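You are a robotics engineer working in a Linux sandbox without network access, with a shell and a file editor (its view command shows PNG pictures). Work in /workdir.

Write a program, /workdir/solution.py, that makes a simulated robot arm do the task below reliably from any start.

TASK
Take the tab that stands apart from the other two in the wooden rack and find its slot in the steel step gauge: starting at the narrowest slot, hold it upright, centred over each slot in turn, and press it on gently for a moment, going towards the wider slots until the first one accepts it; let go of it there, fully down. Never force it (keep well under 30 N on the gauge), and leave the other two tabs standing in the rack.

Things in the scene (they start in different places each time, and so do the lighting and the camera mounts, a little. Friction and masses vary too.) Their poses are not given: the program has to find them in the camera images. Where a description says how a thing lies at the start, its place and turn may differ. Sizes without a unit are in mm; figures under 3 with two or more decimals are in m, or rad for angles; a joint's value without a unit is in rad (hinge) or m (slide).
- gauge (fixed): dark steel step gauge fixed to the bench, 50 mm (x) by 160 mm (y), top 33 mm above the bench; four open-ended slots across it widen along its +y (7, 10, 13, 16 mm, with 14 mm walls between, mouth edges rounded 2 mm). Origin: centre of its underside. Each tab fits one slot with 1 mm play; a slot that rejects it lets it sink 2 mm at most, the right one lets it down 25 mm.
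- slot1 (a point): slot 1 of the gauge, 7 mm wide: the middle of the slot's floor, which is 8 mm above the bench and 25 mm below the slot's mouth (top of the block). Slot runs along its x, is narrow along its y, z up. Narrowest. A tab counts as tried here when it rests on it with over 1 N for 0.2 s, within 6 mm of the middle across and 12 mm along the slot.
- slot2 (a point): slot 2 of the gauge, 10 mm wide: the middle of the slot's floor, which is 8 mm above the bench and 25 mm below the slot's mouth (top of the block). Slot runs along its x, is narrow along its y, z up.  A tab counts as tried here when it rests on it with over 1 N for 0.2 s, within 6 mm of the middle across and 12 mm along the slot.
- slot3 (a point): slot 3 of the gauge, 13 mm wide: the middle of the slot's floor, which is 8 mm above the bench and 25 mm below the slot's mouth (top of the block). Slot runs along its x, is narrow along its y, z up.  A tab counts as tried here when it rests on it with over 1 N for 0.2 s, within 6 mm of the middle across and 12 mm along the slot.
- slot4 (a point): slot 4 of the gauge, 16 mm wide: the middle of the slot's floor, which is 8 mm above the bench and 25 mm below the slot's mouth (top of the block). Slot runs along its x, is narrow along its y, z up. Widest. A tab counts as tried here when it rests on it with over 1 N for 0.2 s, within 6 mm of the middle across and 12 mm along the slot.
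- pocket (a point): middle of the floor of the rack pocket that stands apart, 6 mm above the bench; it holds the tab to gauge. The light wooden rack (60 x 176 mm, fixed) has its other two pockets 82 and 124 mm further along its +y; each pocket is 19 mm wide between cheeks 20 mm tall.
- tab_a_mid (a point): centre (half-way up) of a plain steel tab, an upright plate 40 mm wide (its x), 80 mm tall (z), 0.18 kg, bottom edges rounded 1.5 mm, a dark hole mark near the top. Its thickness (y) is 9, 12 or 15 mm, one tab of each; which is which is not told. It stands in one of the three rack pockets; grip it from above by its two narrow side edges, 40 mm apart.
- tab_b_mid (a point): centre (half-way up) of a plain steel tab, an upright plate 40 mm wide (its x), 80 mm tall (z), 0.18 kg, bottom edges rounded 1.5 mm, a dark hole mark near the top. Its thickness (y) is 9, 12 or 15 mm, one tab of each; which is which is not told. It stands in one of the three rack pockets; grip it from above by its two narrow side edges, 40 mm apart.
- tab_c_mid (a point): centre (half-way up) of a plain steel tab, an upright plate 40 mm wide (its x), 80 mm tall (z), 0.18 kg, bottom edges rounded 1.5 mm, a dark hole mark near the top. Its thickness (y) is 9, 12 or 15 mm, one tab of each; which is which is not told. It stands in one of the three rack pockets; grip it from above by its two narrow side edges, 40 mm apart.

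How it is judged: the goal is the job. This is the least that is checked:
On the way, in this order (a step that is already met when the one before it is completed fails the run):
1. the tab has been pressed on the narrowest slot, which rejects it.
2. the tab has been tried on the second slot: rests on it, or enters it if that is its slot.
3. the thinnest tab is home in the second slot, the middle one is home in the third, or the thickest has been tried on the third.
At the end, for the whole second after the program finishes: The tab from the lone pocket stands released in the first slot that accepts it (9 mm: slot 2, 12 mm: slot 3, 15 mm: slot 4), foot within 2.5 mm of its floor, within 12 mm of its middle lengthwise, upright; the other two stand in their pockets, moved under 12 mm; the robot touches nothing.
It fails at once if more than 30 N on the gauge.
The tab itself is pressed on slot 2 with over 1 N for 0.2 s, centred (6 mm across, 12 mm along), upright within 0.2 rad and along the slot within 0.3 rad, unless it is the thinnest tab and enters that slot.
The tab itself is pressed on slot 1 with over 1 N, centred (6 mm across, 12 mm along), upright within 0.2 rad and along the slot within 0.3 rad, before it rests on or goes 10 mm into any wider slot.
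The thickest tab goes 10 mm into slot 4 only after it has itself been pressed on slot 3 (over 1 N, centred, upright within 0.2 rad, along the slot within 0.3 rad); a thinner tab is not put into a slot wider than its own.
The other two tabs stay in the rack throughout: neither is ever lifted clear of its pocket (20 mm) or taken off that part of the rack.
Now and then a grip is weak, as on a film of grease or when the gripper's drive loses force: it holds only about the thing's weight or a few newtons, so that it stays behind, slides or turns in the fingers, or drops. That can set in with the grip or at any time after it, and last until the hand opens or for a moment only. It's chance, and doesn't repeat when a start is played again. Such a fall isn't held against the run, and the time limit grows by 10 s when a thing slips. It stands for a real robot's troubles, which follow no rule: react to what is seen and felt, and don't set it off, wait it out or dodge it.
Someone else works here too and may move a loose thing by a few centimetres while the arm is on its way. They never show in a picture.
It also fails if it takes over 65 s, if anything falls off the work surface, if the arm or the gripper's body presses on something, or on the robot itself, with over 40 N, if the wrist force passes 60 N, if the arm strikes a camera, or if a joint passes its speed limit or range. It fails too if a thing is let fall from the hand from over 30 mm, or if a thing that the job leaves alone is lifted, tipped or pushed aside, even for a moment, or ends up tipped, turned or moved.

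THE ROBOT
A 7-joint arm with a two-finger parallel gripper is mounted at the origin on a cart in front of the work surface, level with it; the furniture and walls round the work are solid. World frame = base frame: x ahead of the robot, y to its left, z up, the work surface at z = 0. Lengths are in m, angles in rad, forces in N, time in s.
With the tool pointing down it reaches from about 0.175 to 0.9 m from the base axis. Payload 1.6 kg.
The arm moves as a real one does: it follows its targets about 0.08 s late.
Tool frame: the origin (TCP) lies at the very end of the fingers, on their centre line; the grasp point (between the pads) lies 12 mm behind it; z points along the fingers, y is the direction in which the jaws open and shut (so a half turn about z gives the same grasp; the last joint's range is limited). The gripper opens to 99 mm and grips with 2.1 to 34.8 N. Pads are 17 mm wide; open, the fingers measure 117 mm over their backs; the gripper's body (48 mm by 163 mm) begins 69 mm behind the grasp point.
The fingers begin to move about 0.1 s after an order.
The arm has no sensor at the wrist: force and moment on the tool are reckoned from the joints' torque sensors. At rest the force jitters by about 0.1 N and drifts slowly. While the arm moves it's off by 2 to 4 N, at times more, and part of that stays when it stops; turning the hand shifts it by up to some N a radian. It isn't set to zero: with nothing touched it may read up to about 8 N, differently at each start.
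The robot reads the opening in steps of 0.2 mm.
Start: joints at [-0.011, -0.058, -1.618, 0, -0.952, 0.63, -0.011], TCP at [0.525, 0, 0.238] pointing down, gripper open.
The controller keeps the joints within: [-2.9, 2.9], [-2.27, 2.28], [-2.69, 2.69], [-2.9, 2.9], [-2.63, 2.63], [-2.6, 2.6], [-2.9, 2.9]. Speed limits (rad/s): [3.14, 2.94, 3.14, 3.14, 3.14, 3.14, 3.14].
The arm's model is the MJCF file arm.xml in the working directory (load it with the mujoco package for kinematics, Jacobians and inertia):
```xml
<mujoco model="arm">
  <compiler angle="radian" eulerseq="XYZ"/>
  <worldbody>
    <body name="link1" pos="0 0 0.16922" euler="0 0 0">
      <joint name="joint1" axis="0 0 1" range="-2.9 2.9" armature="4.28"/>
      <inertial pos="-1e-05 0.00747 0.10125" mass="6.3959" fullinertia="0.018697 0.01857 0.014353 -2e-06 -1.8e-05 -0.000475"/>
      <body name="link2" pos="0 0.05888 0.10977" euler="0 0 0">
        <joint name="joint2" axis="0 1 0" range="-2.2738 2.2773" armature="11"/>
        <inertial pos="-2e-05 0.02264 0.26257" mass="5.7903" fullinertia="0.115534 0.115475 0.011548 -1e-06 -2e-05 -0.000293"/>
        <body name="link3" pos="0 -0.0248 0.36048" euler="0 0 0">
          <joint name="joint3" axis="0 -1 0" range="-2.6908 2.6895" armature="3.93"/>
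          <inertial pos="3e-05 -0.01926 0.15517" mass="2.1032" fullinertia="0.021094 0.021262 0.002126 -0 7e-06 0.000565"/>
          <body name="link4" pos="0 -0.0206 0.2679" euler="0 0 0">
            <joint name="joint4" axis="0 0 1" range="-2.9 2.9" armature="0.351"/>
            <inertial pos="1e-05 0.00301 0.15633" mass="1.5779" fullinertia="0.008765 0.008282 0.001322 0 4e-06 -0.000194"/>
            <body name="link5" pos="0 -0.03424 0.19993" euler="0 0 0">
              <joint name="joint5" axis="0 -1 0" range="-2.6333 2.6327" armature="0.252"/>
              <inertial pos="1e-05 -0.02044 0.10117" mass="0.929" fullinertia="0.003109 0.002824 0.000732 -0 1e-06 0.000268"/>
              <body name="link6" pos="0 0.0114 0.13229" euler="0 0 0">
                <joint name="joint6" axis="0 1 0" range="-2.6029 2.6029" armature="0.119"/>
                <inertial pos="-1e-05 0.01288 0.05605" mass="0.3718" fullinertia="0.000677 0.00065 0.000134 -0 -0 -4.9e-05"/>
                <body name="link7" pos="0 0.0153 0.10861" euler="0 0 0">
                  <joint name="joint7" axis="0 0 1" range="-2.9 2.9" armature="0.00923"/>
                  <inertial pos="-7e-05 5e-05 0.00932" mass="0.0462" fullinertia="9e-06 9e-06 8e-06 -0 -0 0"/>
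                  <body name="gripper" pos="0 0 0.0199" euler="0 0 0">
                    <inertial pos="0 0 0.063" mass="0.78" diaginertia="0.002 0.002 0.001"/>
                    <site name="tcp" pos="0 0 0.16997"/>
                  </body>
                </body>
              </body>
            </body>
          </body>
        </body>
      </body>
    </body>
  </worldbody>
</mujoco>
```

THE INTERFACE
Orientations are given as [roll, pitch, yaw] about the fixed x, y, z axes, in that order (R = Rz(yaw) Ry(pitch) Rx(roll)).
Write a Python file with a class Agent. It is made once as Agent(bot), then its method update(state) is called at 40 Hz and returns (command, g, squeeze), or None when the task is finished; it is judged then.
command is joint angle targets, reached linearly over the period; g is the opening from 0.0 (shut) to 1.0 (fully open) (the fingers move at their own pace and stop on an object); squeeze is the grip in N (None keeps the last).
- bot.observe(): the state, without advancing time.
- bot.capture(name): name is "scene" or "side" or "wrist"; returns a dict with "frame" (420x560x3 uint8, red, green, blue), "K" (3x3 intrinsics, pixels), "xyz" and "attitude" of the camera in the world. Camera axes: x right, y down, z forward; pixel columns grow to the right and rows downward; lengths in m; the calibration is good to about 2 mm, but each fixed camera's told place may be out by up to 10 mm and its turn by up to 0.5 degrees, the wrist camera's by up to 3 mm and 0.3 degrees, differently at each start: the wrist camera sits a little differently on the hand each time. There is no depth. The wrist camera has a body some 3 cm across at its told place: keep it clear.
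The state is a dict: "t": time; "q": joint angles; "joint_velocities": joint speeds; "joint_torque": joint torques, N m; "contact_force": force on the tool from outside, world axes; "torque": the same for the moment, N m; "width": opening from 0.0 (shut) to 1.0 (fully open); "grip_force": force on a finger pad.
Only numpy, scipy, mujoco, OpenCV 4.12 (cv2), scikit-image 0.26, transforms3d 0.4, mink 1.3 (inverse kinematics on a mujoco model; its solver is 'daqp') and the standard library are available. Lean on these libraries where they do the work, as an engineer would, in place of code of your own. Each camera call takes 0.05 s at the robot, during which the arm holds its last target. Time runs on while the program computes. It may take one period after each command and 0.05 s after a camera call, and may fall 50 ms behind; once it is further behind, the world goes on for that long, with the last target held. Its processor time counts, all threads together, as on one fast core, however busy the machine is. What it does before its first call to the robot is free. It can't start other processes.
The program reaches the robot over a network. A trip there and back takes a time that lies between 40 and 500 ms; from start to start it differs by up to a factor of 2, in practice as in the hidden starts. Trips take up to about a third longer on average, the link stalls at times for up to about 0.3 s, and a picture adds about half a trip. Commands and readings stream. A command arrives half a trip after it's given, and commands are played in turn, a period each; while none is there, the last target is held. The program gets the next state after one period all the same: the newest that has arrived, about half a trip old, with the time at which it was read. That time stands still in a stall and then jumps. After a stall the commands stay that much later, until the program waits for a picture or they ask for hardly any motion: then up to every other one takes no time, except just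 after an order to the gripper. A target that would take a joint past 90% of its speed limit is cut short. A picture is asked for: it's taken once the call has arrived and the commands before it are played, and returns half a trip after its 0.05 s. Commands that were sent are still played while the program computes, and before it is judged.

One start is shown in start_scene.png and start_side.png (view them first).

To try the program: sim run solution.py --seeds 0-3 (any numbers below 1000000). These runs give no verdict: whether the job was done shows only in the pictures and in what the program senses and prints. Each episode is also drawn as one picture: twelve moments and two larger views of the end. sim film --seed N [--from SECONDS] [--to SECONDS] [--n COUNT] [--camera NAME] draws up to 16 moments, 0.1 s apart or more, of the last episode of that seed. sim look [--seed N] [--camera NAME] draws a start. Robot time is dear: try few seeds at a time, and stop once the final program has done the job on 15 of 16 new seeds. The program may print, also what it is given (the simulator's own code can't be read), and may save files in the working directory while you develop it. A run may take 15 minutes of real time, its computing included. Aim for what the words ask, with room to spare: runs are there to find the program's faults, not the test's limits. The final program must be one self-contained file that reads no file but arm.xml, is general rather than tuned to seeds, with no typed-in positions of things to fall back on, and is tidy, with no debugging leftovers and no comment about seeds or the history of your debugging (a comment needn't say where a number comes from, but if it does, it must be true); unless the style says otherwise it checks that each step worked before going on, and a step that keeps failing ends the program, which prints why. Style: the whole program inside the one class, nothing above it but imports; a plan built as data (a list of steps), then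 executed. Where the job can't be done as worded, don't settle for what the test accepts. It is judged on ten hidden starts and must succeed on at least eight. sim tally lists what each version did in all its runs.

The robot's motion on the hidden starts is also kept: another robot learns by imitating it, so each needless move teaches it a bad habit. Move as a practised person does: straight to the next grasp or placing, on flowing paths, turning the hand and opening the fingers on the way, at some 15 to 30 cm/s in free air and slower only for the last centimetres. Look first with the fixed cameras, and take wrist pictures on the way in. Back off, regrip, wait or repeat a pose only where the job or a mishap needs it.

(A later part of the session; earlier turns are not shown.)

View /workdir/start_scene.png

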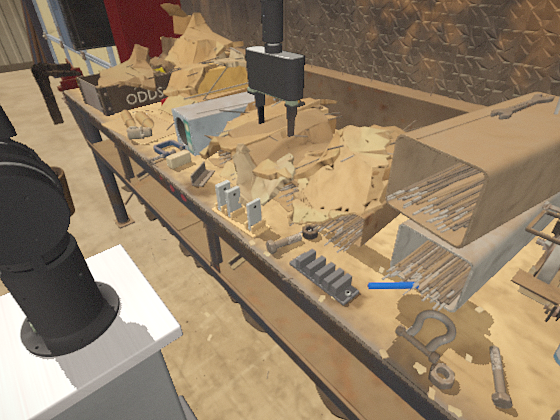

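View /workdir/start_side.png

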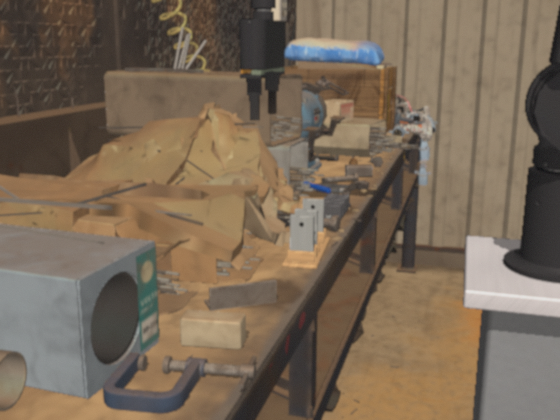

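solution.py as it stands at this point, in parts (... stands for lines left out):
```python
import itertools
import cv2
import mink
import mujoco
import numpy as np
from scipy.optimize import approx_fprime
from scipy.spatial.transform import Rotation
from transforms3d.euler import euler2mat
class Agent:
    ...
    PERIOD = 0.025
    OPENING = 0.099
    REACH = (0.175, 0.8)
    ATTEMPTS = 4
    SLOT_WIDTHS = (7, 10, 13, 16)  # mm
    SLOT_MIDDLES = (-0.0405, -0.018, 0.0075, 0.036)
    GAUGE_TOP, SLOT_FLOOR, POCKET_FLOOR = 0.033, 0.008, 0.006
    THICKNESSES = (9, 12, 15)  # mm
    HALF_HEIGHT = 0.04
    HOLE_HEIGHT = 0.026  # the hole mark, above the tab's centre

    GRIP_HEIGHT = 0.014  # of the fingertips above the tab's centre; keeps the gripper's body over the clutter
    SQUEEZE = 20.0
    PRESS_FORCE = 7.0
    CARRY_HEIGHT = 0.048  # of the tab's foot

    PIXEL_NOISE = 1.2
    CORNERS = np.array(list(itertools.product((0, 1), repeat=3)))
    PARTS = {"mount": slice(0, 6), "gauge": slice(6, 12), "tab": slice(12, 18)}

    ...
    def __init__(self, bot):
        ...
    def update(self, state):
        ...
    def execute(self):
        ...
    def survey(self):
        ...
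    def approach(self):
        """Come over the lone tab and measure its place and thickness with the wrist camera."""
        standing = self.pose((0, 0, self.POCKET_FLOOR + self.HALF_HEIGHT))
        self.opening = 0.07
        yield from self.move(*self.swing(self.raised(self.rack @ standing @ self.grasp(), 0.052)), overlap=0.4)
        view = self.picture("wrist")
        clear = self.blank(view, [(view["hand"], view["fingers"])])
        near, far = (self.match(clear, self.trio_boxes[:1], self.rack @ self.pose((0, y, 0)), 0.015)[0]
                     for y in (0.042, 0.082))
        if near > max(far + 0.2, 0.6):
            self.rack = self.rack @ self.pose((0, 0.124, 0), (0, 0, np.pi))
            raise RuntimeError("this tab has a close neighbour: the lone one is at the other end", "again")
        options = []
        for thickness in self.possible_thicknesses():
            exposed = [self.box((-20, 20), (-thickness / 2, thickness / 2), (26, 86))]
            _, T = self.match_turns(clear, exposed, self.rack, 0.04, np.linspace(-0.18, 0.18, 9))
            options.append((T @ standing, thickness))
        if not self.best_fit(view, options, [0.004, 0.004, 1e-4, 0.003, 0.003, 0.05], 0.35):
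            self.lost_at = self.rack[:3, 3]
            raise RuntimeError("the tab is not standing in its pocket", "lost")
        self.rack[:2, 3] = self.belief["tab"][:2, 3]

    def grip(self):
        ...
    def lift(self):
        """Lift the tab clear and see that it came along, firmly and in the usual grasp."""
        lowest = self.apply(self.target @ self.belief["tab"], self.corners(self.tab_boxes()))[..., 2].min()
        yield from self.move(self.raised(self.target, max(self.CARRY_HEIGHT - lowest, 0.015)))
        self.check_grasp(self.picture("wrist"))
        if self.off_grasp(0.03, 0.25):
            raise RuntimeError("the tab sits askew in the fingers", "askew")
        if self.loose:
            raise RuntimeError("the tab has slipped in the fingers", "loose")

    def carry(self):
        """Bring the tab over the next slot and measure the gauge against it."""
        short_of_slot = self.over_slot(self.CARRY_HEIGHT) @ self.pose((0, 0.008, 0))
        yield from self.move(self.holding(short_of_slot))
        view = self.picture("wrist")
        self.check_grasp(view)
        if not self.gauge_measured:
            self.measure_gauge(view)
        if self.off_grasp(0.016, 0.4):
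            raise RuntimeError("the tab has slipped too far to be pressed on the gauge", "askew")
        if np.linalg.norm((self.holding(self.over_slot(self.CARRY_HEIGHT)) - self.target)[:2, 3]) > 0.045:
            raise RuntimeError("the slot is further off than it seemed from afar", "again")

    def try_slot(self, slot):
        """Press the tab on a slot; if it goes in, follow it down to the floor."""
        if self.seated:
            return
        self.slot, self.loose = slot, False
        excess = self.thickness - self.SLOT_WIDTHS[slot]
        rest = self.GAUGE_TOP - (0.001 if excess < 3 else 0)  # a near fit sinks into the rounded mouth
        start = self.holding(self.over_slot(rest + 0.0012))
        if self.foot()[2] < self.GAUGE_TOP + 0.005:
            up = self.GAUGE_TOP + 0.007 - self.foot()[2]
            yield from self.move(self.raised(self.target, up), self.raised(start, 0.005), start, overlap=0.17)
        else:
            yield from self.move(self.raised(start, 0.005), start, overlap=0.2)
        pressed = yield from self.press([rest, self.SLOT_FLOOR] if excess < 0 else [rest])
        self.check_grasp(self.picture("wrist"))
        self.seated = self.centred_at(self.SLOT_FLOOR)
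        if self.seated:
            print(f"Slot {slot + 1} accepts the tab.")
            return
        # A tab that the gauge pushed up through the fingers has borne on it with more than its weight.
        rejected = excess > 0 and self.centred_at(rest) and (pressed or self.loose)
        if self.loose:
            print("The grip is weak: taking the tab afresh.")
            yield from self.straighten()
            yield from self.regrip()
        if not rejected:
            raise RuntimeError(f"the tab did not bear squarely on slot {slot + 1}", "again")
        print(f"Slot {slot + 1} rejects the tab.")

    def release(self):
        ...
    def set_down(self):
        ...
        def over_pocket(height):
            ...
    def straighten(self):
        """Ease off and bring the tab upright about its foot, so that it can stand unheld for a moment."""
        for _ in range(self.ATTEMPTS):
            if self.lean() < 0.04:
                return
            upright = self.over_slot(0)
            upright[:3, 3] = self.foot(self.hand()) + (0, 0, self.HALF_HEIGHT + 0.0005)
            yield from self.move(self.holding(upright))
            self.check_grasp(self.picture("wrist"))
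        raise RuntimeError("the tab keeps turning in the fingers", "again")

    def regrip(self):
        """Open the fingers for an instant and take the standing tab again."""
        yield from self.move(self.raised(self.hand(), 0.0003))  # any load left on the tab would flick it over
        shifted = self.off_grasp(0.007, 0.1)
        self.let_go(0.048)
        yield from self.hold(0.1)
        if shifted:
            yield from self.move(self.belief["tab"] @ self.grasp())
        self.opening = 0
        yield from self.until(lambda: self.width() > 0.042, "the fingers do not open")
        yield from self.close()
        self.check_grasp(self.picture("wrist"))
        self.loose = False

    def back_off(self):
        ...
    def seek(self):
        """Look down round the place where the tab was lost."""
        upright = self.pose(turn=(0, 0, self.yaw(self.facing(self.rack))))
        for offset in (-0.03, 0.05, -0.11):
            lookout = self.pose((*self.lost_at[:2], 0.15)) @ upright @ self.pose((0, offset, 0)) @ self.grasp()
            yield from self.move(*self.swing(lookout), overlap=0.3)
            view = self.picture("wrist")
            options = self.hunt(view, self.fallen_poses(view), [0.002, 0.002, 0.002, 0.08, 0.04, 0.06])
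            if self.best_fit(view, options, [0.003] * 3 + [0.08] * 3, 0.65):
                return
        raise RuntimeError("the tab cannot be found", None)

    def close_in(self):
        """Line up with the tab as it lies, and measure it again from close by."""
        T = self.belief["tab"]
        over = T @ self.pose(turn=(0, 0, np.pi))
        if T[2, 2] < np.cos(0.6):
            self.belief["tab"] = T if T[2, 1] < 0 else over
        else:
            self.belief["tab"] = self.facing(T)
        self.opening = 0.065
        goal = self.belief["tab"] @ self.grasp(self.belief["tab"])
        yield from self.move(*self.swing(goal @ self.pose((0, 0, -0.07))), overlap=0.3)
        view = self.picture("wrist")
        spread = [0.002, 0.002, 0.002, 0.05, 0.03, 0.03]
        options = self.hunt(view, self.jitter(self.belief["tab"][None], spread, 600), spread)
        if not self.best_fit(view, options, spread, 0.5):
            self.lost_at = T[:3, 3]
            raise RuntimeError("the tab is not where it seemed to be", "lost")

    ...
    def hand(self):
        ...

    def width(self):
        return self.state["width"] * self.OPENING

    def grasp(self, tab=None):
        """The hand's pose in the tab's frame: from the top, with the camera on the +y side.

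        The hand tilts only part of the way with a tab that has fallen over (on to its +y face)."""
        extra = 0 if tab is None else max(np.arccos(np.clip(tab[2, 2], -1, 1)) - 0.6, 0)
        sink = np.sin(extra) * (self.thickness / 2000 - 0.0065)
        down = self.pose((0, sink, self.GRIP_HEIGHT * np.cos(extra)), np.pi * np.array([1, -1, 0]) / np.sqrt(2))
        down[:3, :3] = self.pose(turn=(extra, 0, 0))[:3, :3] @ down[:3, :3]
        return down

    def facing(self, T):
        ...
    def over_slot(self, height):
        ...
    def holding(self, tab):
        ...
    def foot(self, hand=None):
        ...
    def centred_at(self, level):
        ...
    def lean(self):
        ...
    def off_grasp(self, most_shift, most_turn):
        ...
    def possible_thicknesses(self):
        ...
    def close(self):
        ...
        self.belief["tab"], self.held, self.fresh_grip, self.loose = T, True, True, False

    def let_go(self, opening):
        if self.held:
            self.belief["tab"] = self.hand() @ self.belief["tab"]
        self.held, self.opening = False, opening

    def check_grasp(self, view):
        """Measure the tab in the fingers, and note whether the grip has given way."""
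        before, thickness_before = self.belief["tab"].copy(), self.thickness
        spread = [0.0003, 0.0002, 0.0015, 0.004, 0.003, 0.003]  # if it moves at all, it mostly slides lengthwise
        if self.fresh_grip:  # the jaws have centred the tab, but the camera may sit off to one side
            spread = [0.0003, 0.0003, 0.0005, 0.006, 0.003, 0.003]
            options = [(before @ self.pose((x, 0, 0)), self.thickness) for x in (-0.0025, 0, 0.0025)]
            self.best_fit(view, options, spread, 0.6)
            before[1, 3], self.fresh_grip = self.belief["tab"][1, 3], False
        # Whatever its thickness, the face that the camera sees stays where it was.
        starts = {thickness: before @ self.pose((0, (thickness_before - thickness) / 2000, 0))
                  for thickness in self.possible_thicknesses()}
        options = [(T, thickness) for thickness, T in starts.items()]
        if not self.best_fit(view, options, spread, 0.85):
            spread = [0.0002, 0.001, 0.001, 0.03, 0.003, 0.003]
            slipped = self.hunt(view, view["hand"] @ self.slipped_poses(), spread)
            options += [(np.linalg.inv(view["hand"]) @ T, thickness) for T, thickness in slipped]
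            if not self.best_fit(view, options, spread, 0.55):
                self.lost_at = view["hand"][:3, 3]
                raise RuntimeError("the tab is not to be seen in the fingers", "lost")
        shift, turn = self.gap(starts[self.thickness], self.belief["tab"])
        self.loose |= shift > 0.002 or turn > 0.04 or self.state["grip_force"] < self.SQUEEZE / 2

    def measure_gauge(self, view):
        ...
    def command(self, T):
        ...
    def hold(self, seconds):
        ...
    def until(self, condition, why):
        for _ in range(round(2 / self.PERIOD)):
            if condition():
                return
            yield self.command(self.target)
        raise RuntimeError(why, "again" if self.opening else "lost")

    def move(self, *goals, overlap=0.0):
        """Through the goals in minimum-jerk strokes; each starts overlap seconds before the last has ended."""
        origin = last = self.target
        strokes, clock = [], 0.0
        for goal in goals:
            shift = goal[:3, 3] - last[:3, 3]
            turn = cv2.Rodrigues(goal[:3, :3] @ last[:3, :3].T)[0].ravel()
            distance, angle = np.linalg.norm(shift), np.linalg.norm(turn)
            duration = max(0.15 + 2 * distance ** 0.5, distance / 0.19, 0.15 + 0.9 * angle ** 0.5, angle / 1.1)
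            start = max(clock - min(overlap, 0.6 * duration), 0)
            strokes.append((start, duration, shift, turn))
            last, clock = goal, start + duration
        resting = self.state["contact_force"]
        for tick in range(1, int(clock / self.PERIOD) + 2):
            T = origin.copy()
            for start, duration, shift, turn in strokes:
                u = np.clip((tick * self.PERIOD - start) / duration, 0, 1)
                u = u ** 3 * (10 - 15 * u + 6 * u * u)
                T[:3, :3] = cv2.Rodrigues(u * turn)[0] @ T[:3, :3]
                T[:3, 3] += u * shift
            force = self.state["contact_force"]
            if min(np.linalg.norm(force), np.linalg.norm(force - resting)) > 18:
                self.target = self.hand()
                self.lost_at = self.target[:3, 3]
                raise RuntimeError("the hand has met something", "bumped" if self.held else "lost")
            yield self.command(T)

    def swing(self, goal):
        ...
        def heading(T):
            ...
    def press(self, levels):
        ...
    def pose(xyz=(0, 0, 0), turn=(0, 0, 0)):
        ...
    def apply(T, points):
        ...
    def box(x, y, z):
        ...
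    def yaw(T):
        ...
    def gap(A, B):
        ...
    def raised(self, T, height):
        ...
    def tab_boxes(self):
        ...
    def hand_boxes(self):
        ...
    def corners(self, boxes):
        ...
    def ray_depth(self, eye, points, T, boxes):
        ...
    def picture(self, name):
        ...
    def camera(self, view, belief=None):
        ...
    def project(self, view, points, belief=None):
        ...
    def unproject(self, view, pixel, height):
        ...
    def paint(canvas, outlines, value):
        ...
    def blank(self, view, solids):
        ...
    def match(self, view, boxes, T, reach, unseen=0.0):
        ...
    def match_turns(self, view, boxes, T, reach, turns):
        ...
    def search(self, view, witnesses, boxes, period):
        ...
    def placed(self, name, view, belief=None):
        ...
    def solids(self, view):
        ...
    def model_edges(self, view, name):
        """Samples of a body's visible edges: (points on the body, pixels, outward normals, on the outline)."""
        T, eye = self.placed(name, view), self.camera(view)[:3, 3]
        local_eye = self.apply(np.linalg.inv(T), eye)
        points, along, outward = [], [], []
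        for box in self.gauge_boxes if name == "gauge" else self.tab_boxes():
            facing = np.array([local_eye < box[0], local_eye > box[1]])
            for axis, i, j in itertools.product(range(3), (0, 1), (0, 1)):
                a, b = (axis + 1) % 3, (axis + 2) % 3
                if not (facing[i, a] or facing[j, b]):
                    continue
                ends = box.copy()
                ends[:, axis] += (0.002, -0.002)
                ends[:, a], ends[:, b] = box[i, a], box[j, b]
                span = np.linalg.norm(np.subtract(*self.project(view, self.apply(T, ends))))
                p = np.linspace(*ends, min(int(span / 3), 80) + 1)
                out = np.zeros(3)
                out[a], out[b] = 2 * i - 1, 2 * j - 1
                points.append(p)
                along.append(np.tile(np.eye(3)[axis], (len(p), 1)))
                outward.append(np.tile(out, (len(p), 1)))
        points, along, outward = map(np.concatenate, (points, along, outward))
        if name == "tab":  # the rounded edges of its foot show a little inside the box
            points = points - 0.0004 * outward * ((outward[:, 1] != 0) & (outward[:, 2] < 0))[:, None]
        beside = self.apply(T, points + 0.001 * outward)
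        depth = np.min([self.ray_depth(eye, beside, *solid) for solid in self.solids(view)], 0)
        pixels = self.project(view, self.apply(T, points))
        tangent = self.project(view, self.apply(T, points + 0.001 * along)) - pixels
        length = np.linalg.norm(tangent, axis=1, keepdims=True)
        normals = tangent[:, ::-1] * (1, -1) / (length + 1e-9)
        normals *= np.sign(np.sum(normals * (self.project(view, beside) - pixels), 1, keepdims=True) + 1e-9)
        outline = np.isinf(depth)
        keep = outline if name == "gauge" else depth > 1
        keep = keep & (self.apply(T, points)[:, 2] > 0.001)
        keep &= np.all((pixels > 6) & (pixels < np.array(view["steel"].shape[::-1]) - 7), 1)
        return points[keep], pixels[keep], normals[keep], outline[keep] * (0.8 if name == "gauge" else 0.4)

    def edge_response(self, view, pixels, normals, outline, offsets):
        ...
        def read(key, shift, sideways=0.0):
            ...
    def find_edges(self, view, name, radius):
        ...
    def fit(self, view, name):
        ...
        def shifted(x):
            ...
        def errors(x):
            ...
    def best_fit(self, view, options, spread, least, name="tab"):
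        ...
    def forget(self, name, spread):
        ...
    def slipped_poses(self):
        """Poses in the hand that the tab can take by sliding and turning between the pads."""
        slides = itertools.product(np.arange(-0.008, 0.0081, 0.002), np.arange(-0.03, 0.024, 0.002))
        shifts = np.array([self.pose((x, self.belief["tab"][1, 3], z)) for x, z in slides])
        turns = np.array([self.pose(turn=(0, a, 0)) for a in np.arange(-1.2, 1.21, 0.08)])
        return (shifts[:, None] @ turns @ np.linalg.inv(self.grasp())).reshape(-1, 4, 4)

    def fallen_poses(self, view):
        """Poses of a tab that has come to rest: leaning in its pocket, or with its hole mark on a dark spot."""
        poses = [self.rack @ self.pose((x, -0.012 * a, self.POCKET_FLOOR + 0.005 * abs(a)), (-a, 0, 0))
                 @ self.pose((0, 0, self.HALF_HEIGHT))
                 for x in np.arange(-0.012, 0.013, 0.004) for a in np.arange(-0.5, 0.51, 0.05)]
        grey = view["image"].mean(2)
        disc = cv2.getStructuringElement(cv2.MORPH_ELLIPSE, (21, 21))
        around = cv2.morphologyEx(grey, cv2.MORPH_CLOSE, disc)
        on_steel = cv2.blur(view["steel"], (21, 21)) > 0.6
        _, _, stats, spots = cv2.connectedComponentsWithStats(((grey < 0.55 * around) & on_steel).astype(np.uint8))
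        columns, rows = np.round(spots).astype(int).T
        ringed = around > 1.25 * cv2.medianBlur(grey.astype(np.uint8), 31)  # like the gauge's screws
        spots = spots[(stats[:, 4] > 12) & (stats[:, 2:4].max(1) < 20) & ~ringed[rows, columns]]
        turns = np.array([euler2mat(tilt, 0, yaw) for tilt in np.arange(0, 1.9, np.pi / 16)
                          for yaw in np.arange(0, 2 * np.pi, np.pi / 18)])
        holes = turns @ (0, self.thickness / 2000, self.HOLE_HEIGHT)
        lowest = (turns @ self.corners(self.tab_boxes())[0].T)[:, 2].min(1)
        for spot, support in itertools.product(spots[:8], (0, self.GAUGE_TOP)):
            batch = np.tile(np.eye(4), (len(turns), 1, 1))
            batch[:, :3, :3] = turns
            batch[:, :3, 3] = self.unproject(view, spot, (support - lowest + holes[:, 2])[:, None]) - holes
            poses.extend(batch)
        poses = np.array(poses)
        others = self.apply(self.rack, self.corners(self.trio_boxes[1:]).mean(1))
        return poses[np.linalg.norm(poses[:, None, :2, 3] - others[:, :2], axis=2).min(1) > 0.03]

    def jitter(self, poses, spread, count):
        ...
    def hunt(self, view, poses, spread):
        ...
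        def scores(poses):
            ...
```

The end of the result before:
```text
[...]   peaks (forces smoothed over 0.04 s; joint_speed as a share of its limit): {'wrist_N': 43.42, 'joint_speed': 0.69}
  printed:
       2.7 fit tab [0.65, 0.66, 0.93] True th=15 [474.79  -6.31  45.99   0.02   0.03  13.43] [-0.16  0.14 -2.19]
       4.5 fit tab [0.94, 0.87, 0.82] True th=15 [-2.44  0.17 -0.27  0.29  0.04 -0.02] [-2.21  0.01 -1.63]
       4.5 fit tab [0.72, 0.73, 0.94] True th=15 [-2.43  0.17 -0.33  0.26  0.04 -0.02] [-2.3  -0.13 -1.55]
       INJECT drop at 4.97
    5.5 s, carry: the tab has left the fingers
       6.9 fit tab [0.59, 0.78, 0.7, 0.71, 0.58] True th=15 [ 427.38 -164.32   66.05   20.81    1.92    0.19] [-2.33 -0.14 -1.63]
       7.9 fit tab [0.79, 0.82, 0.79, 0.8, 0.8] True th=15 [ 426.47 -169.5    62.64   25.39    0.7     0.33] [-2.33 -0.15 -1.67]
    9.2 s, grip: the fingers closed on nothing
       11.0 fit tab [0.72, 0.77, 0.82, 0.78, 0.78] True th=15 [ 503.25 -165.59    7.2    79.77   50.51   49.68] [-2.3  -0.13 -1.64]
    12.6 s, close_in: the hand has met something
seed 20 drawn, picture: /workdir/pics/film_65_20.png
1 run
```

```bash
cd /workdir; python - <<'E'
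s=open('solution.py').read()
def rep(a,b):
    global s
    assert s.count(a)==1,a
    s=s.replace(a,b)
rep('''        The hand tilts only part of the way with a tab that has fallen over (on to its +y face)."""
        extra = 0 if tab is None else max(np.arccos(np.clip(tab[2, 2], -1, 1)) - 0.6, 0)
''','''        With a tab that has fallen over (on to its +y face) the hand tilts only part of the way,
        and least when that is away from the robot, towards whatever stands on the bench."""
        extra = 0
        if tab is not None and tab[2, 2] < np.cos(self.MOST_TILT):
            outward = max(tab[:2, 2] @ tab[:2, 3] / np.linalg.norm(tab[:2, 3]), 0)
            extra = np.arccos(tab[2, 2]) - self.MOST_TILT * (1 - outward / 2)
''')
rep("if T[2, 2] < np.cos(0.6):","if T[2, 2] < np.cos(self.MOST_TILT):")
rep("    SQUEEZE = 20.0\n","    MOST_TILT = 0.6  # of the hand, when it picks up a fallen tab\n    SQUEEZE = 20.0\n")
rep("np.arange(-1.2, 1.21, 0.08)","np.arange(-1.44, 1.45, 0.08)")
rep('''            poses.extend(batch)
''','''            over_walls = np.abs(self.apply(np.linalg.inv(self.belief["gauge"]), batch[:, :3, 3])[:, :2]) < (0.035, 0.06)
            poses.extend(batch[over_walls.all(1)] if support else batch)
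''')
rep('''        self.opening = 0
        yield from self.until(lambda: self.width() > 0.042, "the fingers do not open")
''','''        self.opening = 0
        yield from self.hold(0.35)
''')
rep('''raise RuntimeError(why, "again" if self.opening else "lost")''','''raise RuntimeError(why, "again")''')
rep('''            if self.lean() < 0.04:
                return
''','''            if self.lean() < 0.04:
                return
            if self.lean() > 0.6:
                raise self.lost("the tab has fallen over", self.hand())
''')
rep('''    def check_grasp(self''','''    def lost(self, why, T):
        """The fault that sets off a search for the tab around pose T."""
        self.lost_at = T[:2, 3]
        return RuntimeError(why, "lost")

    def check_grasp(self''')
import re
s,n=re.subn(r'self\.lost_at = (.+?)\[:3, 3\]\n\s+raise RuntimeError\((".*?"), "lost"\)',r'raise self.lost(\2, \1)',s);print(n)
rep('''                self.lost_at = self.target[:3, 3]
                raise RuntimeError("the hand has met something", "bumped" if self.held else "lost")
''','''                why = "the hand has met something"
                raise RuntimeError(why, "bumped") if self.held else self.lost(why, self.target)
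''')
rep("*self.lost_at[:2]","*self.lost_at")
rep('''        self.check_grasp(self.picture("wrist"))
        self.seated =''','''        view = self.picture("wrist")
        self.check_grasp(view)
        self.seated =''')
rep('''            yield from self.regrip()
        if not rejected:''','''            yield from self.regrip()
        elif not rejected:
            self.measure_gauge(view)
        if not rejected:''')
rep('''(points on the body, pixels, outward normals, on the outline)."""''','''points on the body, pixels, outward normals,
        and how strongly steel just beyond the edge counts against it."""''')
open('solution.py','w').write(s)
E
sed -n 1,470p solution.py; awk 'length>120' solution.py | wc -l
```

```text
5
import itertools

import cv2
import mink
import mujoco
import numpy as np
from scipy.optimize import approx_fprime
from scipy.spatial.transform import Rotation
from transforms3d.euler import euler2mat


class Agent:
    """Takes the lone tab from the rack and tries it in the step gauge, narrowest slot first.

    Poses are 4x4 transforms; the tab's frame is at its centre. The belief holds the wrist camera's
    mounting error, the gauge's pose and the tab's pose (in the hand's frame while it is held).
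    A step is a generator of robot commands. One that fails raises RuntimeError(why, remedy).
    """

    PERIOD = 0.025
    OPENING = 0.099
    REACH = (0.175, 0.8)
    ATTEMPTS = 4

    SLOT_WIDTHS = (7, 10, 13, 16)  # mm
    SLOT_MIDDLES = (-0.0405, -0.018, 0.0075, 0.036)
    GAUGE_TOP, SLOT_FLOOR, POCKET_FLOOR = 0.033, 0.008, 0.006
    THICKNESSES = (9, 12, 15)  # mm
    HALF_HEIGHT = 0.04
    HOLE_HEIGHT = 0.026  # the hole mark, above the tab's centre

    GRIP_HEIGHT = 0.014  # of the fingertips above the tab's centre; keeps the gripper's body over the clutter
    MOST_TILT = 0.6  # of the hand, when it picks up a fallen tab
    SQUEEZE = 20.0
    PRESS_FORCE = 7.0
    CARRY_HEIGHT = 0.048  # of the tab's foot

    PIXEL_NOISE = 1.2
    CORNERS = np.array(list(itertools.product((0, 1), repeat=3)))
    PARTS = {"mount": slice(0, 6), "gauge": slice(6, 12), "tab": slice(12, 18)}

    # ------------------------------------------------------------------ the plan and its execution

    def __init__(self, bot):
        cv2.setNumThreads(1)
        self.bot = bot
        self.trials = [(self.try_slot, slot) for slot in range(4)] + [(self.release,)]
        self.plan = [(self.survey,), (self.approach,), (self.grip,), (self.lift,), (self.carry,)] + self.trials
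        # A remedy is followed by the trials still to do; "again" just repeats the step that failed.
        onward = [(self.lift,), (self.carry,)]
        self.remedies = {
            "bumped": onward,
            "loose": [(self.set_down,), (self.regrip,)] + onward,
            "askew": [(self.set_down,), (self.back_off,), (self.approach,), (self.grip,)] + onward,
            "lost": [(self.back_off,), (self.seek,), (self.close_in,), (self.grip,)] + onward,
        }

        model = mujoco.MjModel.from_xml_path("arm.xml")
        self.arm, self.measured_arm = mink.Configuration(model), mink.Configuration(model)
        self.reach_task = mink.FrameTask("tcp", "site", 1, 1)
        self.posture_task = mink.PostureTask(model, 1e-2)
        self.limits = [mink.ConfigurationLimit(model, min_distance_from_limits=0.05)]

        walls = -58 + np.cumsum([0] + [14 + width for width in self.SLOT_WIDTHS])
        self.gauge_boxes = [self.box((-25, 25), (-80, 80), (0, 8))]
        self.gauge_boxes += [self.box((-25, 25), (y, y + 14), (8, 33)) for y in walls]
        self.trio_boxes = [self.box((-20, 20), (y - 6, y + 6), (24, 86)) for y in (0, 82, 124)]
        self.cheek_boxes = [self.box((-24, 24), (y, y + 6), (0, 27)) for y in (-15, 9)]

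        self.belief = {name: np.eye(4) for name in self.PARTS}
        self.covariance = np.eye(18)
        self.forget("mount", [0.002] * 3 + [0.003] * 3)
        self.random = np.random.default_rng(0)
        self.state = self.target = self.lens = self.rack = self.lost_at = None
        self.opening, self.thickness, self.slot = self.OPENING, 12, 0
        self.held = self.fresh_grip = self.loose = self.seated = self.gauge_measured = False
        self.commands = self.execute()

    def update(self, state):
        self.state = state
        return next(self.commands, None)

    def execute(self):
        self.arm.update(self.state["q"])
        self.target = self.hand()
        steps, failures = list(self.plan), {}
        while steps:
            action, *arguments = step = steps[0]
            try:
                yield from action(*arguments)
                steps.pop(0)
            except RuntimeError as fault:
                why, remedy = fault.args
                failures[step] = failures.get(step, 0) + 1
                print(f"{self.state['t']:.1f} s, {action.__name__}: {why}")
                if remedy is None or failures[step] >= self.ATTEMPTS:
                    print(f"Giving up: {why}.")
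                    return
                if remedy != "again":
                    steps = self.remedies[remedy] + [s for s in steps if s in self.trials]
        print(f"Done: the {self.thickness} mm tab stands in slot {self.slot + 1}.")

    # ------------------------------------------------------------------ steps

    def survey(self):
        """Find the rack and the gauge before moving."""
        scene, side, wrist = (self.picture(name) for name in ("scene", "side", "wrist"))
        witnesses = [side, self.blank(wrist, [(wrist["hand"], wrist["fingers"])])]
        rack_score, self.rack = self.search(scene, witnesses, self.trio_boxes, 2 * np.pi)
        scene = self.blank(scene, [(self.rack, self.trio_boxes)])
        gauge_score, self.belief["gauge"] = self.search(scene, witnesses, self.gauge_boxes, np.pi)
        if min(gauge_score, rack_score) < 0.85:
            raise RuntimeError("the gauge or the rack cannot be seen", "again")
        # Which end of the gauge is which shows only from close by; until then, take it to run like the rack.
        if self.belief["gauge"][:3, 1] @ self.rack[:3, 1] < 0:
            self.belief["gauge"] = self.belief["gauge"] @ self.pose(turn=(0, 0, np.pi))
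        yield self.command(self.target)

    def approach(self):
        """Come over the lone tab and measure its place and thickness with the wrist camera."""
        standing = self.pose((0, 0, self.POCKET_FLOOR + self.HALF_HEIGHT))
        self.opening = 0.07
        yield from self.move(*self.swing(self.raised(self.rack @ standing @ self.grasp(), 0.052)), overlap=0.4)
        view = self.picture("wrist")
        clear = self.blank(view, [(view["hand"], view["fingers"])])
        near, far = (self.match(clear, self.trio_boxes[:1], self.rack @ self.pose((0, y, 0)), 0.015)[0]
                     for y in (0.042, 0.082))
        if near > max(far + 0.2, 0.6):
            self.rack = self.rack @ self.pose((0, 0.124, 0), (0, 0, np.pi))
            raise RuntimeError("this tab has a close neighbour: the lone one is at the other end", "again")
        options = []
        for thickness in self.possible_thicknesses():
            exposed = [self.box((-20, 20), (-thickness / 2, thickness / 2), (26, 86))]
            _, T = self.match_turns(clear, exposed, self.rack, 0.04, np.linspace(-0.18, 0.18, 9))
            options.append((T @ standing, thickness))
        if not self.best_fit(view, options, [0.004, 0.004, 1e-4, 0.003, 0.003, 0.05], 0.35):
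            raise self.lost("the tab is not standing in its pocket", self.rack)
        self.rack[:2, 3] = self.belief["tab"][:2, 3]

    def grip(self):
        """Go down astride the tab and close on its narrow edges."""
        goal = self.belief["tab"] @ self.grasp(self.belief["tab"])
        above = goal @ self.pose((0, 0, -0.036))
        yield from self.move(above, goal, overlap=0.25)
        yield from self.close()

    def lift(self):
        """Lift the tab clear and see that it came along, firmly and in the usual grasp."""
        lowest = self.apply(self.target @ self.belief["tab"], self.corners(self.tab_boxes()))[..., 2].min()
        yield from self.move(self.raised(self.target, max(self.CARRY_HEIGHT - lowest, 0.015)))
        self.check_grasp(self.picture("wrist"))
        if self.off_grasp(0.03, 0.25):
            raise RuntimeError("the tab sits askew in the fingers", "askew")
        if self.loose:
            raise RuntimeError("the tab has slipped in the fingers", "loose")

    def carry(self):
        """Bring the tab over the next slot and measure the gauge against it."""
        short_of_slot = self.over_slot(self.CARRY_HEIGHT) @ self.pose((0, 0.008, 0))
        yield from self.move(self.holding(short_of_slot))
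        view = self.picture("wrist")
        self.check_grasp(view)
        if not self.gauge_measured:
            self.measure_gauge(view)
        if self.off_grasp(0.016, 0.4):
            raise RuntimeError("the tab has slipped too far to be pressed on the gauge", "askew")
        if np.linalg.norm((self.holding(self.over_slot(self.CARRY_HEIGHT)) - self.target)[:2, 3]) > 0.045:
            raise RuntimeError("the slot is further off than it seemed from afar", "again")

    def try_slot(self, slot):
        """Press the tab on a slot; if it goes in, follow it down to the floor."""
        if self.seated:
            return
        self.slot, self.loose = slot, False
        excess = self.thickness - self.SLOT_WIDTHS[slot]
        rest = self.GAUGE_TOP - (0.001 if excess < 3 else 0)  # a near fit sinks into the rounded mouth
        start = self.holding(self.over_slot(rest + 0.0012))
        if self.foot()[2] < self.GAUGE_TOP + 0.005:
            up = self.GAUGE_TOP + 0.007 - self.foot()[2]
            yield from self.move(self.raised(self.target, up), self.raised(start, 0.005), start, overlap=0.17)
        else:
            yield from self.move(self.raised(start, 0.005), start, overlap=0.2)
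        pressed = yield from self.press([rest, self.SLOT_FLOOR] if excess < 0 else [rest])
        view = self.picture("wrist")
        self.check_grasp(view)
        self.seated = self.centred_at(self.SLOT_FLOOR)
        if self.seated:
            print(f"Slot {slot + 1} accepts the tab.")
            return
        # A tab that the gauge pushed up through the fingers has borne on it with more than its weight.
        rejected = excess > 0 and self.centred_at(rest) and (pressed or self.loose)
        if self.loose:
            print("The grip is weak: taking the tab afresh.")
            yield from self.straighten()
            yield from self.regrip()
        elif not rejected:
            self.measure_gauge(view)
        if not rejected:
            raise RuntimeError(f"the tab did not bear squarely on slot {slot + 1}", "again")
        print(f"Slot {slot + 1} rejects the tab.")

    def release(self):
        """Let go, withdraw, and see that the tab stayed down in its slot."""
        self.let_go(0.06)
        yield from self.until(lambda: self.width() > 0.048, "the fingers do not open")
        yield from self.move(self.raised(self.target, 0.055))
        view = self.picture("wrist")
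        seated = self.over_slot(self.SLOT_FLOOR)
        seen = self.best_fit(view, [(seated, self.thickness)], [0.003, 0.001, 0.001, 0.02, 0.005, 0.02], 0.4)
        if not seen or self.belief["tab"][2, 3] > seated[2, 3] + 0.0025:
            raise RuntimeError("the tab did not stay down in its slot", None)

    # ------------------------------------------------------------------ steps for mishaps

    def set_down(self):
        """Stand the tab in its pocket, where it can be gripped afresh."""
        pocket = self.rack if self.off_grasp(0.03, 0.25) else self.facing(self.rack)  # a tilted hand leans away from the other tabs

        def over_pocket(height):
            return self.holding(pocket @ self.pose((0, 0, height + self.HALF_HEIGHT)))

        route = [over_pocket(self.POCKET_FLOOR + 0.003)]
        if np.linalg.norm((route[0] - self.target)[:2, 3]) > 0.008 or self.lean() > 0.1:
            yield from self.move(self.raised(self.target, 0.04), *self.swing(over_pocket(0.07)), overlap=0.3)
            self.check_grasp(self.picture("wrist"))
            route = [over_pocket(0.035), over_pocket(self.POCKET_FLOOR + 0.003)]
        yield from self.move(*route, overlap=0.15)
        yield from self.press([self.POCKET_FLOOR])
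        self.check_grasp(self.picture("wrist"))

    def straighten(self):
        """Ease off and bring the tab upright about its foot, so that it can stand unheld for a moment."""
        for _ in range(self.ATTEMPTS):
            if self.lean() < 0.04:
                return
            if self.lean() > 0.6:
                raise self.lost("the tab has fallen over", self.hand())
            upright = self.over_slot(0)
            upright[:3, 3] = self.foot(self.hand()) + (0, 0, self.HALF_HEIGHT + 0.0005)
            yield from self.move(self.holding(upright))
            self.check_grasp(self.picture("wrist"))
        raise RuntimeError("the tab keeps turning in the fingers", "again")

    def regrip(self):
        """Open the fingers for an instant and take the standing tab again."""
        yield from self.move(self.raised(self.hand(), 0.0003))  # any load left on the tab would flick it over
        shifted = self.off_grasp(0.007, 0.1)
        self.let_go(0.048)
        yield from self.hold(0.1)
        if shifted:
            yield from self.move(self.belief["tab"] @ self.grasp())
        self.opening = 0
        yield from self.hold(0.35)
        yield from self.close()
        self.check_grasp(self.picture("wrist"))
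        self.loose = False

    def back_off(self):
        """Let go of whatever is left in the fingers and rise clear."""
        self.let_go(0.09)
        yield from self.hold(0.2)
        yield from self.move(self.raised(self.target, max(0.12 - self.target[2, 3], 0.01)))

    def seek(self):
        """Look down round the place where the tab was lost."""
        upright = self.pose(turn=(0, 0, self.yaw(self.facing(self.rack))))
        for offset in (-0.03, 0.05, -0.11):
            lookout = self.pose((*self.lost_at, 0.15)) @ upright @ self.pose((0, offset, 0)) @ self.grasp()
            yield from self.move(*self.swing(lookout), overlap=0.3)
            view = self.picture("wrist")
            options = self.hunt(view, self.fallen_poses(view), [0.002, 0.002, 0.002, 0.08, 0.04, 0.06])
            if self.best_fit(view, options, [0.003] * 3 + [0.08] * 3, 0.65):
                return
        raise RuntimeError("the tab cannot be found", None)

    def close_in(self):
        """Line up with the tab as it lies, and measure it again from close by."""
        T = self.belief["tab"]
        over = T @ self.pose(turn=(0, 0, np.pi))
        if T[2, 2] < np.cos(self.MOST_TILT):
            self.belief["tab"] = T if T[2, 1] < 0 else over
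        else:
            self.belief["tab"] = self.facing(T)
        self.opening = 0.065
        goal = self.belief["tab"] @ self.grasp(self.belief["tab"])
        yield from self.move(*self.swing(goal @ self.pose((0, 0, -0.07))), overlap=0.3)
        view = self.picture("wrist")
        spread = [0.002, 0.002, 0.002, 0.05, 0.03, 0.03]
        options = self.hunt(view, self.jitter(self.belief["tab"][None], spread, 600), spread)
        if not self.best_fit(view, options, spread, 0.5):
            raise self.lost("the tab is not where it seemed to be", T)

    # ------------------------------------------------------------------ the hand and what it holds

    def hand(self):
        self.measured_arm.update(self.state["q"])
        return self.measured_arm.get_transform_frame_to_world("tcp", "site").as_matrix()

    def width(self):
        return self.state["width"] * self.OPENING

    def grasp(self, tab=None):
        """The hand's pose in the tab's frame: from the top, with the camera on the +y side.

        With a tab that has fallen over (on to its +y face) the hand tilts only part of the way,
        and least when that is away from the robot, towards whatever stands on the bench."""
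        extra = 0
        if tab is not None and tab[2, 2] < np.cos(self.MOST_TILT):
            outward = max(tab[:2, 2] @ tab[:2, 3] / np.linalg.norm(tab[:2, 3]), 0)
            extra = np.arccos(tab[2, 2]) - self.MOST_TILT * (1 - outward / 2)
        sink = np.sin(extra) * (self.thickness / 2000 - 0.0065)
        down = self.pose((0, sink, self.GRIP_HEIGHT * np.cos(extra)), np.pi * np.array([1, -1, 0]) / np.sqrt(2))
        down[:3, :3] = self.pose(turn=(extra, 0, 0))[:3, :3] @ down[:3, :3]
        return down

    def facing(self, T):
        """T or its half turn about z, whichever has its +y towards the wrist camera."""
        return T if T[:3, 1] @ self.target[:3, 0] < 0 else T @ self.pose(turn=(0, 0, np.pi))

    def over_slot(self, height):
        """The tab's pose when upright over the present slot with its foot at this height."""
        return self.facing(self.belief["gauge"] @ self.pose((0, self.SLOT_MIDDLES[self.slot], height + self.HALF_HEIGHT)))

    def holding(self, tab):
        """The hand's pose that puts the held tab at this pose."""
        return tab @ np.linalg.inv(self.belief["tab"])

    def foot(self, hand=None):
        hand = self.target if hand is None else hand
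        return self.apply(hand @ self.belief["tab"], np.array([0, 0, -self.HALF_HEIGHT]))

    def centred_at(self, level):
        """Whether the held tab is upright and central in the present slot, with its foot at this level."""
        along, across, height = self.apply(np.linalg.inv(self.belief["gauge"]), self.foot(self.hand()))
        across -= self.SLOT_MIDDLES[self.slot]
        return abs(across) < 0.003 and abs(along) < 0.008 and -0.004 < height - level < 0.002 and self.lean() < 0.08

    def lean(self):
        return np.arccos(min((self.hand() @ self.belief["tab"])[2, 2], 1))

    def off_grasp(self, most_shift, most_turn):
        """Whether the held tab is further than this from where the usual grasp has it."""
        shift, turn = self.gap(self.belief["tab"], np.linalg.inv(self.grasp()))
        return shift > most_shift or turn > most_turn

    def possible_thicknesses(self):
        """The thickness is measured anew in every picture until the gauge is reached."""
        return [self.thickness] if self.gauge_measured else self.THICKNESSES

    def close(self):
        self.opening = 0
        yield from self.until(lambda: self.width() < 0.042, "the fingers do not close")
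        yield from self.hold(0.05)
        if self.width() < 0.036:
            raise self.lost("the fingers closed on nothing", self.belief["tab"])
        # The jaws centre the tab and square it to themselves.
        T = np.linalg.inv(self.hand()) @ self.belief["tab"]
        squaring = np.cross(T[:3, 0], (0, -1, 0))
        T[:3, :3], T[1, 3] = self.pose(turn=squaring)[:3, :3] @ T[:3, :3], 0
        self.belief["tab"], self.held, self.fresh_grip, self.loose = T, True, True, False

    def let_go(self, opening):
        if self.held:
            self.belief["tab"] = self.hand() @ self.belief["tab"]
        self.held, self.opening = False, opening

    def lost(self, why, T):
        """The fault that sets off a search for the tab around pose T."""
        self.lost_at = T[:2, 3]
        return RuntimeError(why, "lost")

    def check_grasp(self, view):
        """Measure the tab in the fingers, and note whether the grip has given way."""
        before, thickness_before = self.belief["tab"].copy(), self.thickness
        spread = [0.0003, 0.0002, 0.0015, 0.004, 0.003, 0.003]  # if it moves at all, it mostly slides lengthwise
        if self.fresh_grip:  # the jaws have centred the tab, but the camera may sit off to one side
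            spread = [0.0003, 0.0003, 0.0005, 0.006, 0.003, 0.003]
            options = [(before @ self.pose((x, 0, 0)), self.thickness) for x in (-0.0025, 0, 0.0025)]
            self.best_fit(view, options, spread, 0.6)
            before[1, 3], self.fresh_grip = self.belief["tab"][1, 3], False
        # Whatever its thickness, the face that the camera sees stays where it was.
        starts = {thickness: before @ self.pose((0, (thickness_before - thickness) / 2000, 0))
                  for thickness in self.possible_thicknesses()}
        options = [(T, thickness) for thickness, T in starts.items()]
        if not self.best_fit(view, options, spread, 0.85):
            spread = [0.0002, 0.001, 0.001, 0.03, 0.003, 0.003]
            slipped = self.hunt(view, view["hand"] @ self.slipped_poses(), spread)
            options += [(np.linalg.inv(view["hand"]) @ T, thickness) for T, thickness in slipped]
            if not self.best_fit(view, options, spread, 0.55):
                raise self.lost("the tab is not to be seen in the fingers", view["hand"])
        shift, turn = self.gap(starts[self.thickness], self.belief["tab"])
        self.loose |= shift > 0.002 or turn > 0.04 or self.state["grip_force"] < self.SQUEEZE / 2

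    def measure_gauge(self, view):
        """Fit the gauge to a wrist picture, whichever way round it is."""
        clear = self.blank(view, [(view["hand"], view["fingers"]), (self.placed("tab", view), self.tab_boxes())])
        _, T = self.match_turns(clear, self.gauge_boxes, self.belief["gauge"], 0.03, np.linspace(-0.18, 0.18, 13))
        options = [(T @ self.pose(turn=(0, 0, a)), self.thickness) for a in (0, np.pi)]
        if not self.best_fit(view, options, [0.004, 0.004, 1e-4, 1e-4, 1e-4, 0.03], 0.45, "gauge"):
            raise RuntimeError("the gauge is not where it seemed to be", "again")
        self.gauge_measured = True

    # ------------------------------------------------------------------ motion

    def command(self, T):
        """The order that takes the hand to pose T; also watches over the grip."""
        if self.held and self.width() < 0.034:
            raise self.lost("the tab has left the fingers", self.hand())
        self.reach_task.set_target(mink.SE3.from_matrix(T))
        for _ in range(2):
            posture = self.arm.q
            posture[3] *= 0.95
            self.posture_task.set_target(posture)
            tasks = [self.reach_task, self.posture_task]
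            self.arm.integrate_inplace(mink.solve_ik(self.arm, tasks, 1, "daqp", 1e-8, limits=self.limits), 1)
        if np.linalg.norm(self.reach_task.compute_error(self.arm)) > 0.01:
            raise RuntimeError("the pose is out of the arm's reach", None)
        self.target = T
        return self.arm.q, self.opening / self.OPENING, self.SQUEEZE

    def hold(self, seconds):
        for _ in range(round(seconds / self.PERIOD)):
            yield self.command(self.target)

    def until(self, condition, why):
        for _ in range(round(2 / self.PERIOD)):
            if condition():
                return
            yield self.command(self.target)
        raise RuntimeError(why, "again")

    def move(self, *goals, overlap=0.0):
        """Through the goals in minimum-jerk strokes; each starts overlap seconds before the last has ended."""
        origin = last = self.target
        strokes, clock = [], 0.0
        for goal in goals:
            shift = goal[:3, 3] - last[:3, 3]
            turn = cv2.Rodrigues(goal[:3, :3] @ last[:3, :3].T)[0].ravel()
            distance, angle = np.linalg.norm(shift), np.linalg.norm(turn)
            duration = max(0.15 + 2 * distance ** 0.5, distance / 0.19, 0.15 + 0.9 * angle ** 0.5, angle / 1.1)
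            start = max(clock - min(overlap, 0.6 * duration), 0)
            strokes.append((start, duration, shift, turn))
            last, clock = goal, start + duration
        resting = self.state["contact_force"]
        for tick in range(1, int(clock / self.PERIOD) + 2):
            T = origin.copy()
            for start, duration, shift, turn in strokes:
                u = np.clip((tick * self.PERIOD - start) / duration, 0, 1)
                u = u ** 3 * (10 - 15 * u + 6 * u * u)
                T[:3, :3] = cv2.Rodrigues(u * turn)[0] @ T[:3, :3]
                T[:3, 3] += u * shift
            force = self.state["contact_force"]
            if min(np.linalg.norm(force), np.linalg.norm(force - resting)) > 18:
                self.target = self.hand()
                why = "the hand has met something"
                raise RuntimeError(why, "bumped") if self.held else self.lost(why, self.target)
            yield self.command(T)

    def swing(self, goal):
        """Goals that bring the hand round to a pose on the side away from the last joint's stop."""
        def heading(T):
            return np.angle((T[1, 1] - 1j * T[0, 1]) / (T[0, 3] + 1j * T[1, 3]))

        here, there = heading(self.target), heading(goal)
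        if abs(there - here) < 2:
            return [goal]
        x, y, z = (self.target[:3, 3] + goal[:3, 3]) / 2
        half_way = self.pose((x, y, max(z, 0.16)), (0, 0, np.arctan2(y, x) + (here + there) / 2))
        return [half_way @ self.pose(turn=(0, np.pi, 0)), goal]

4
```

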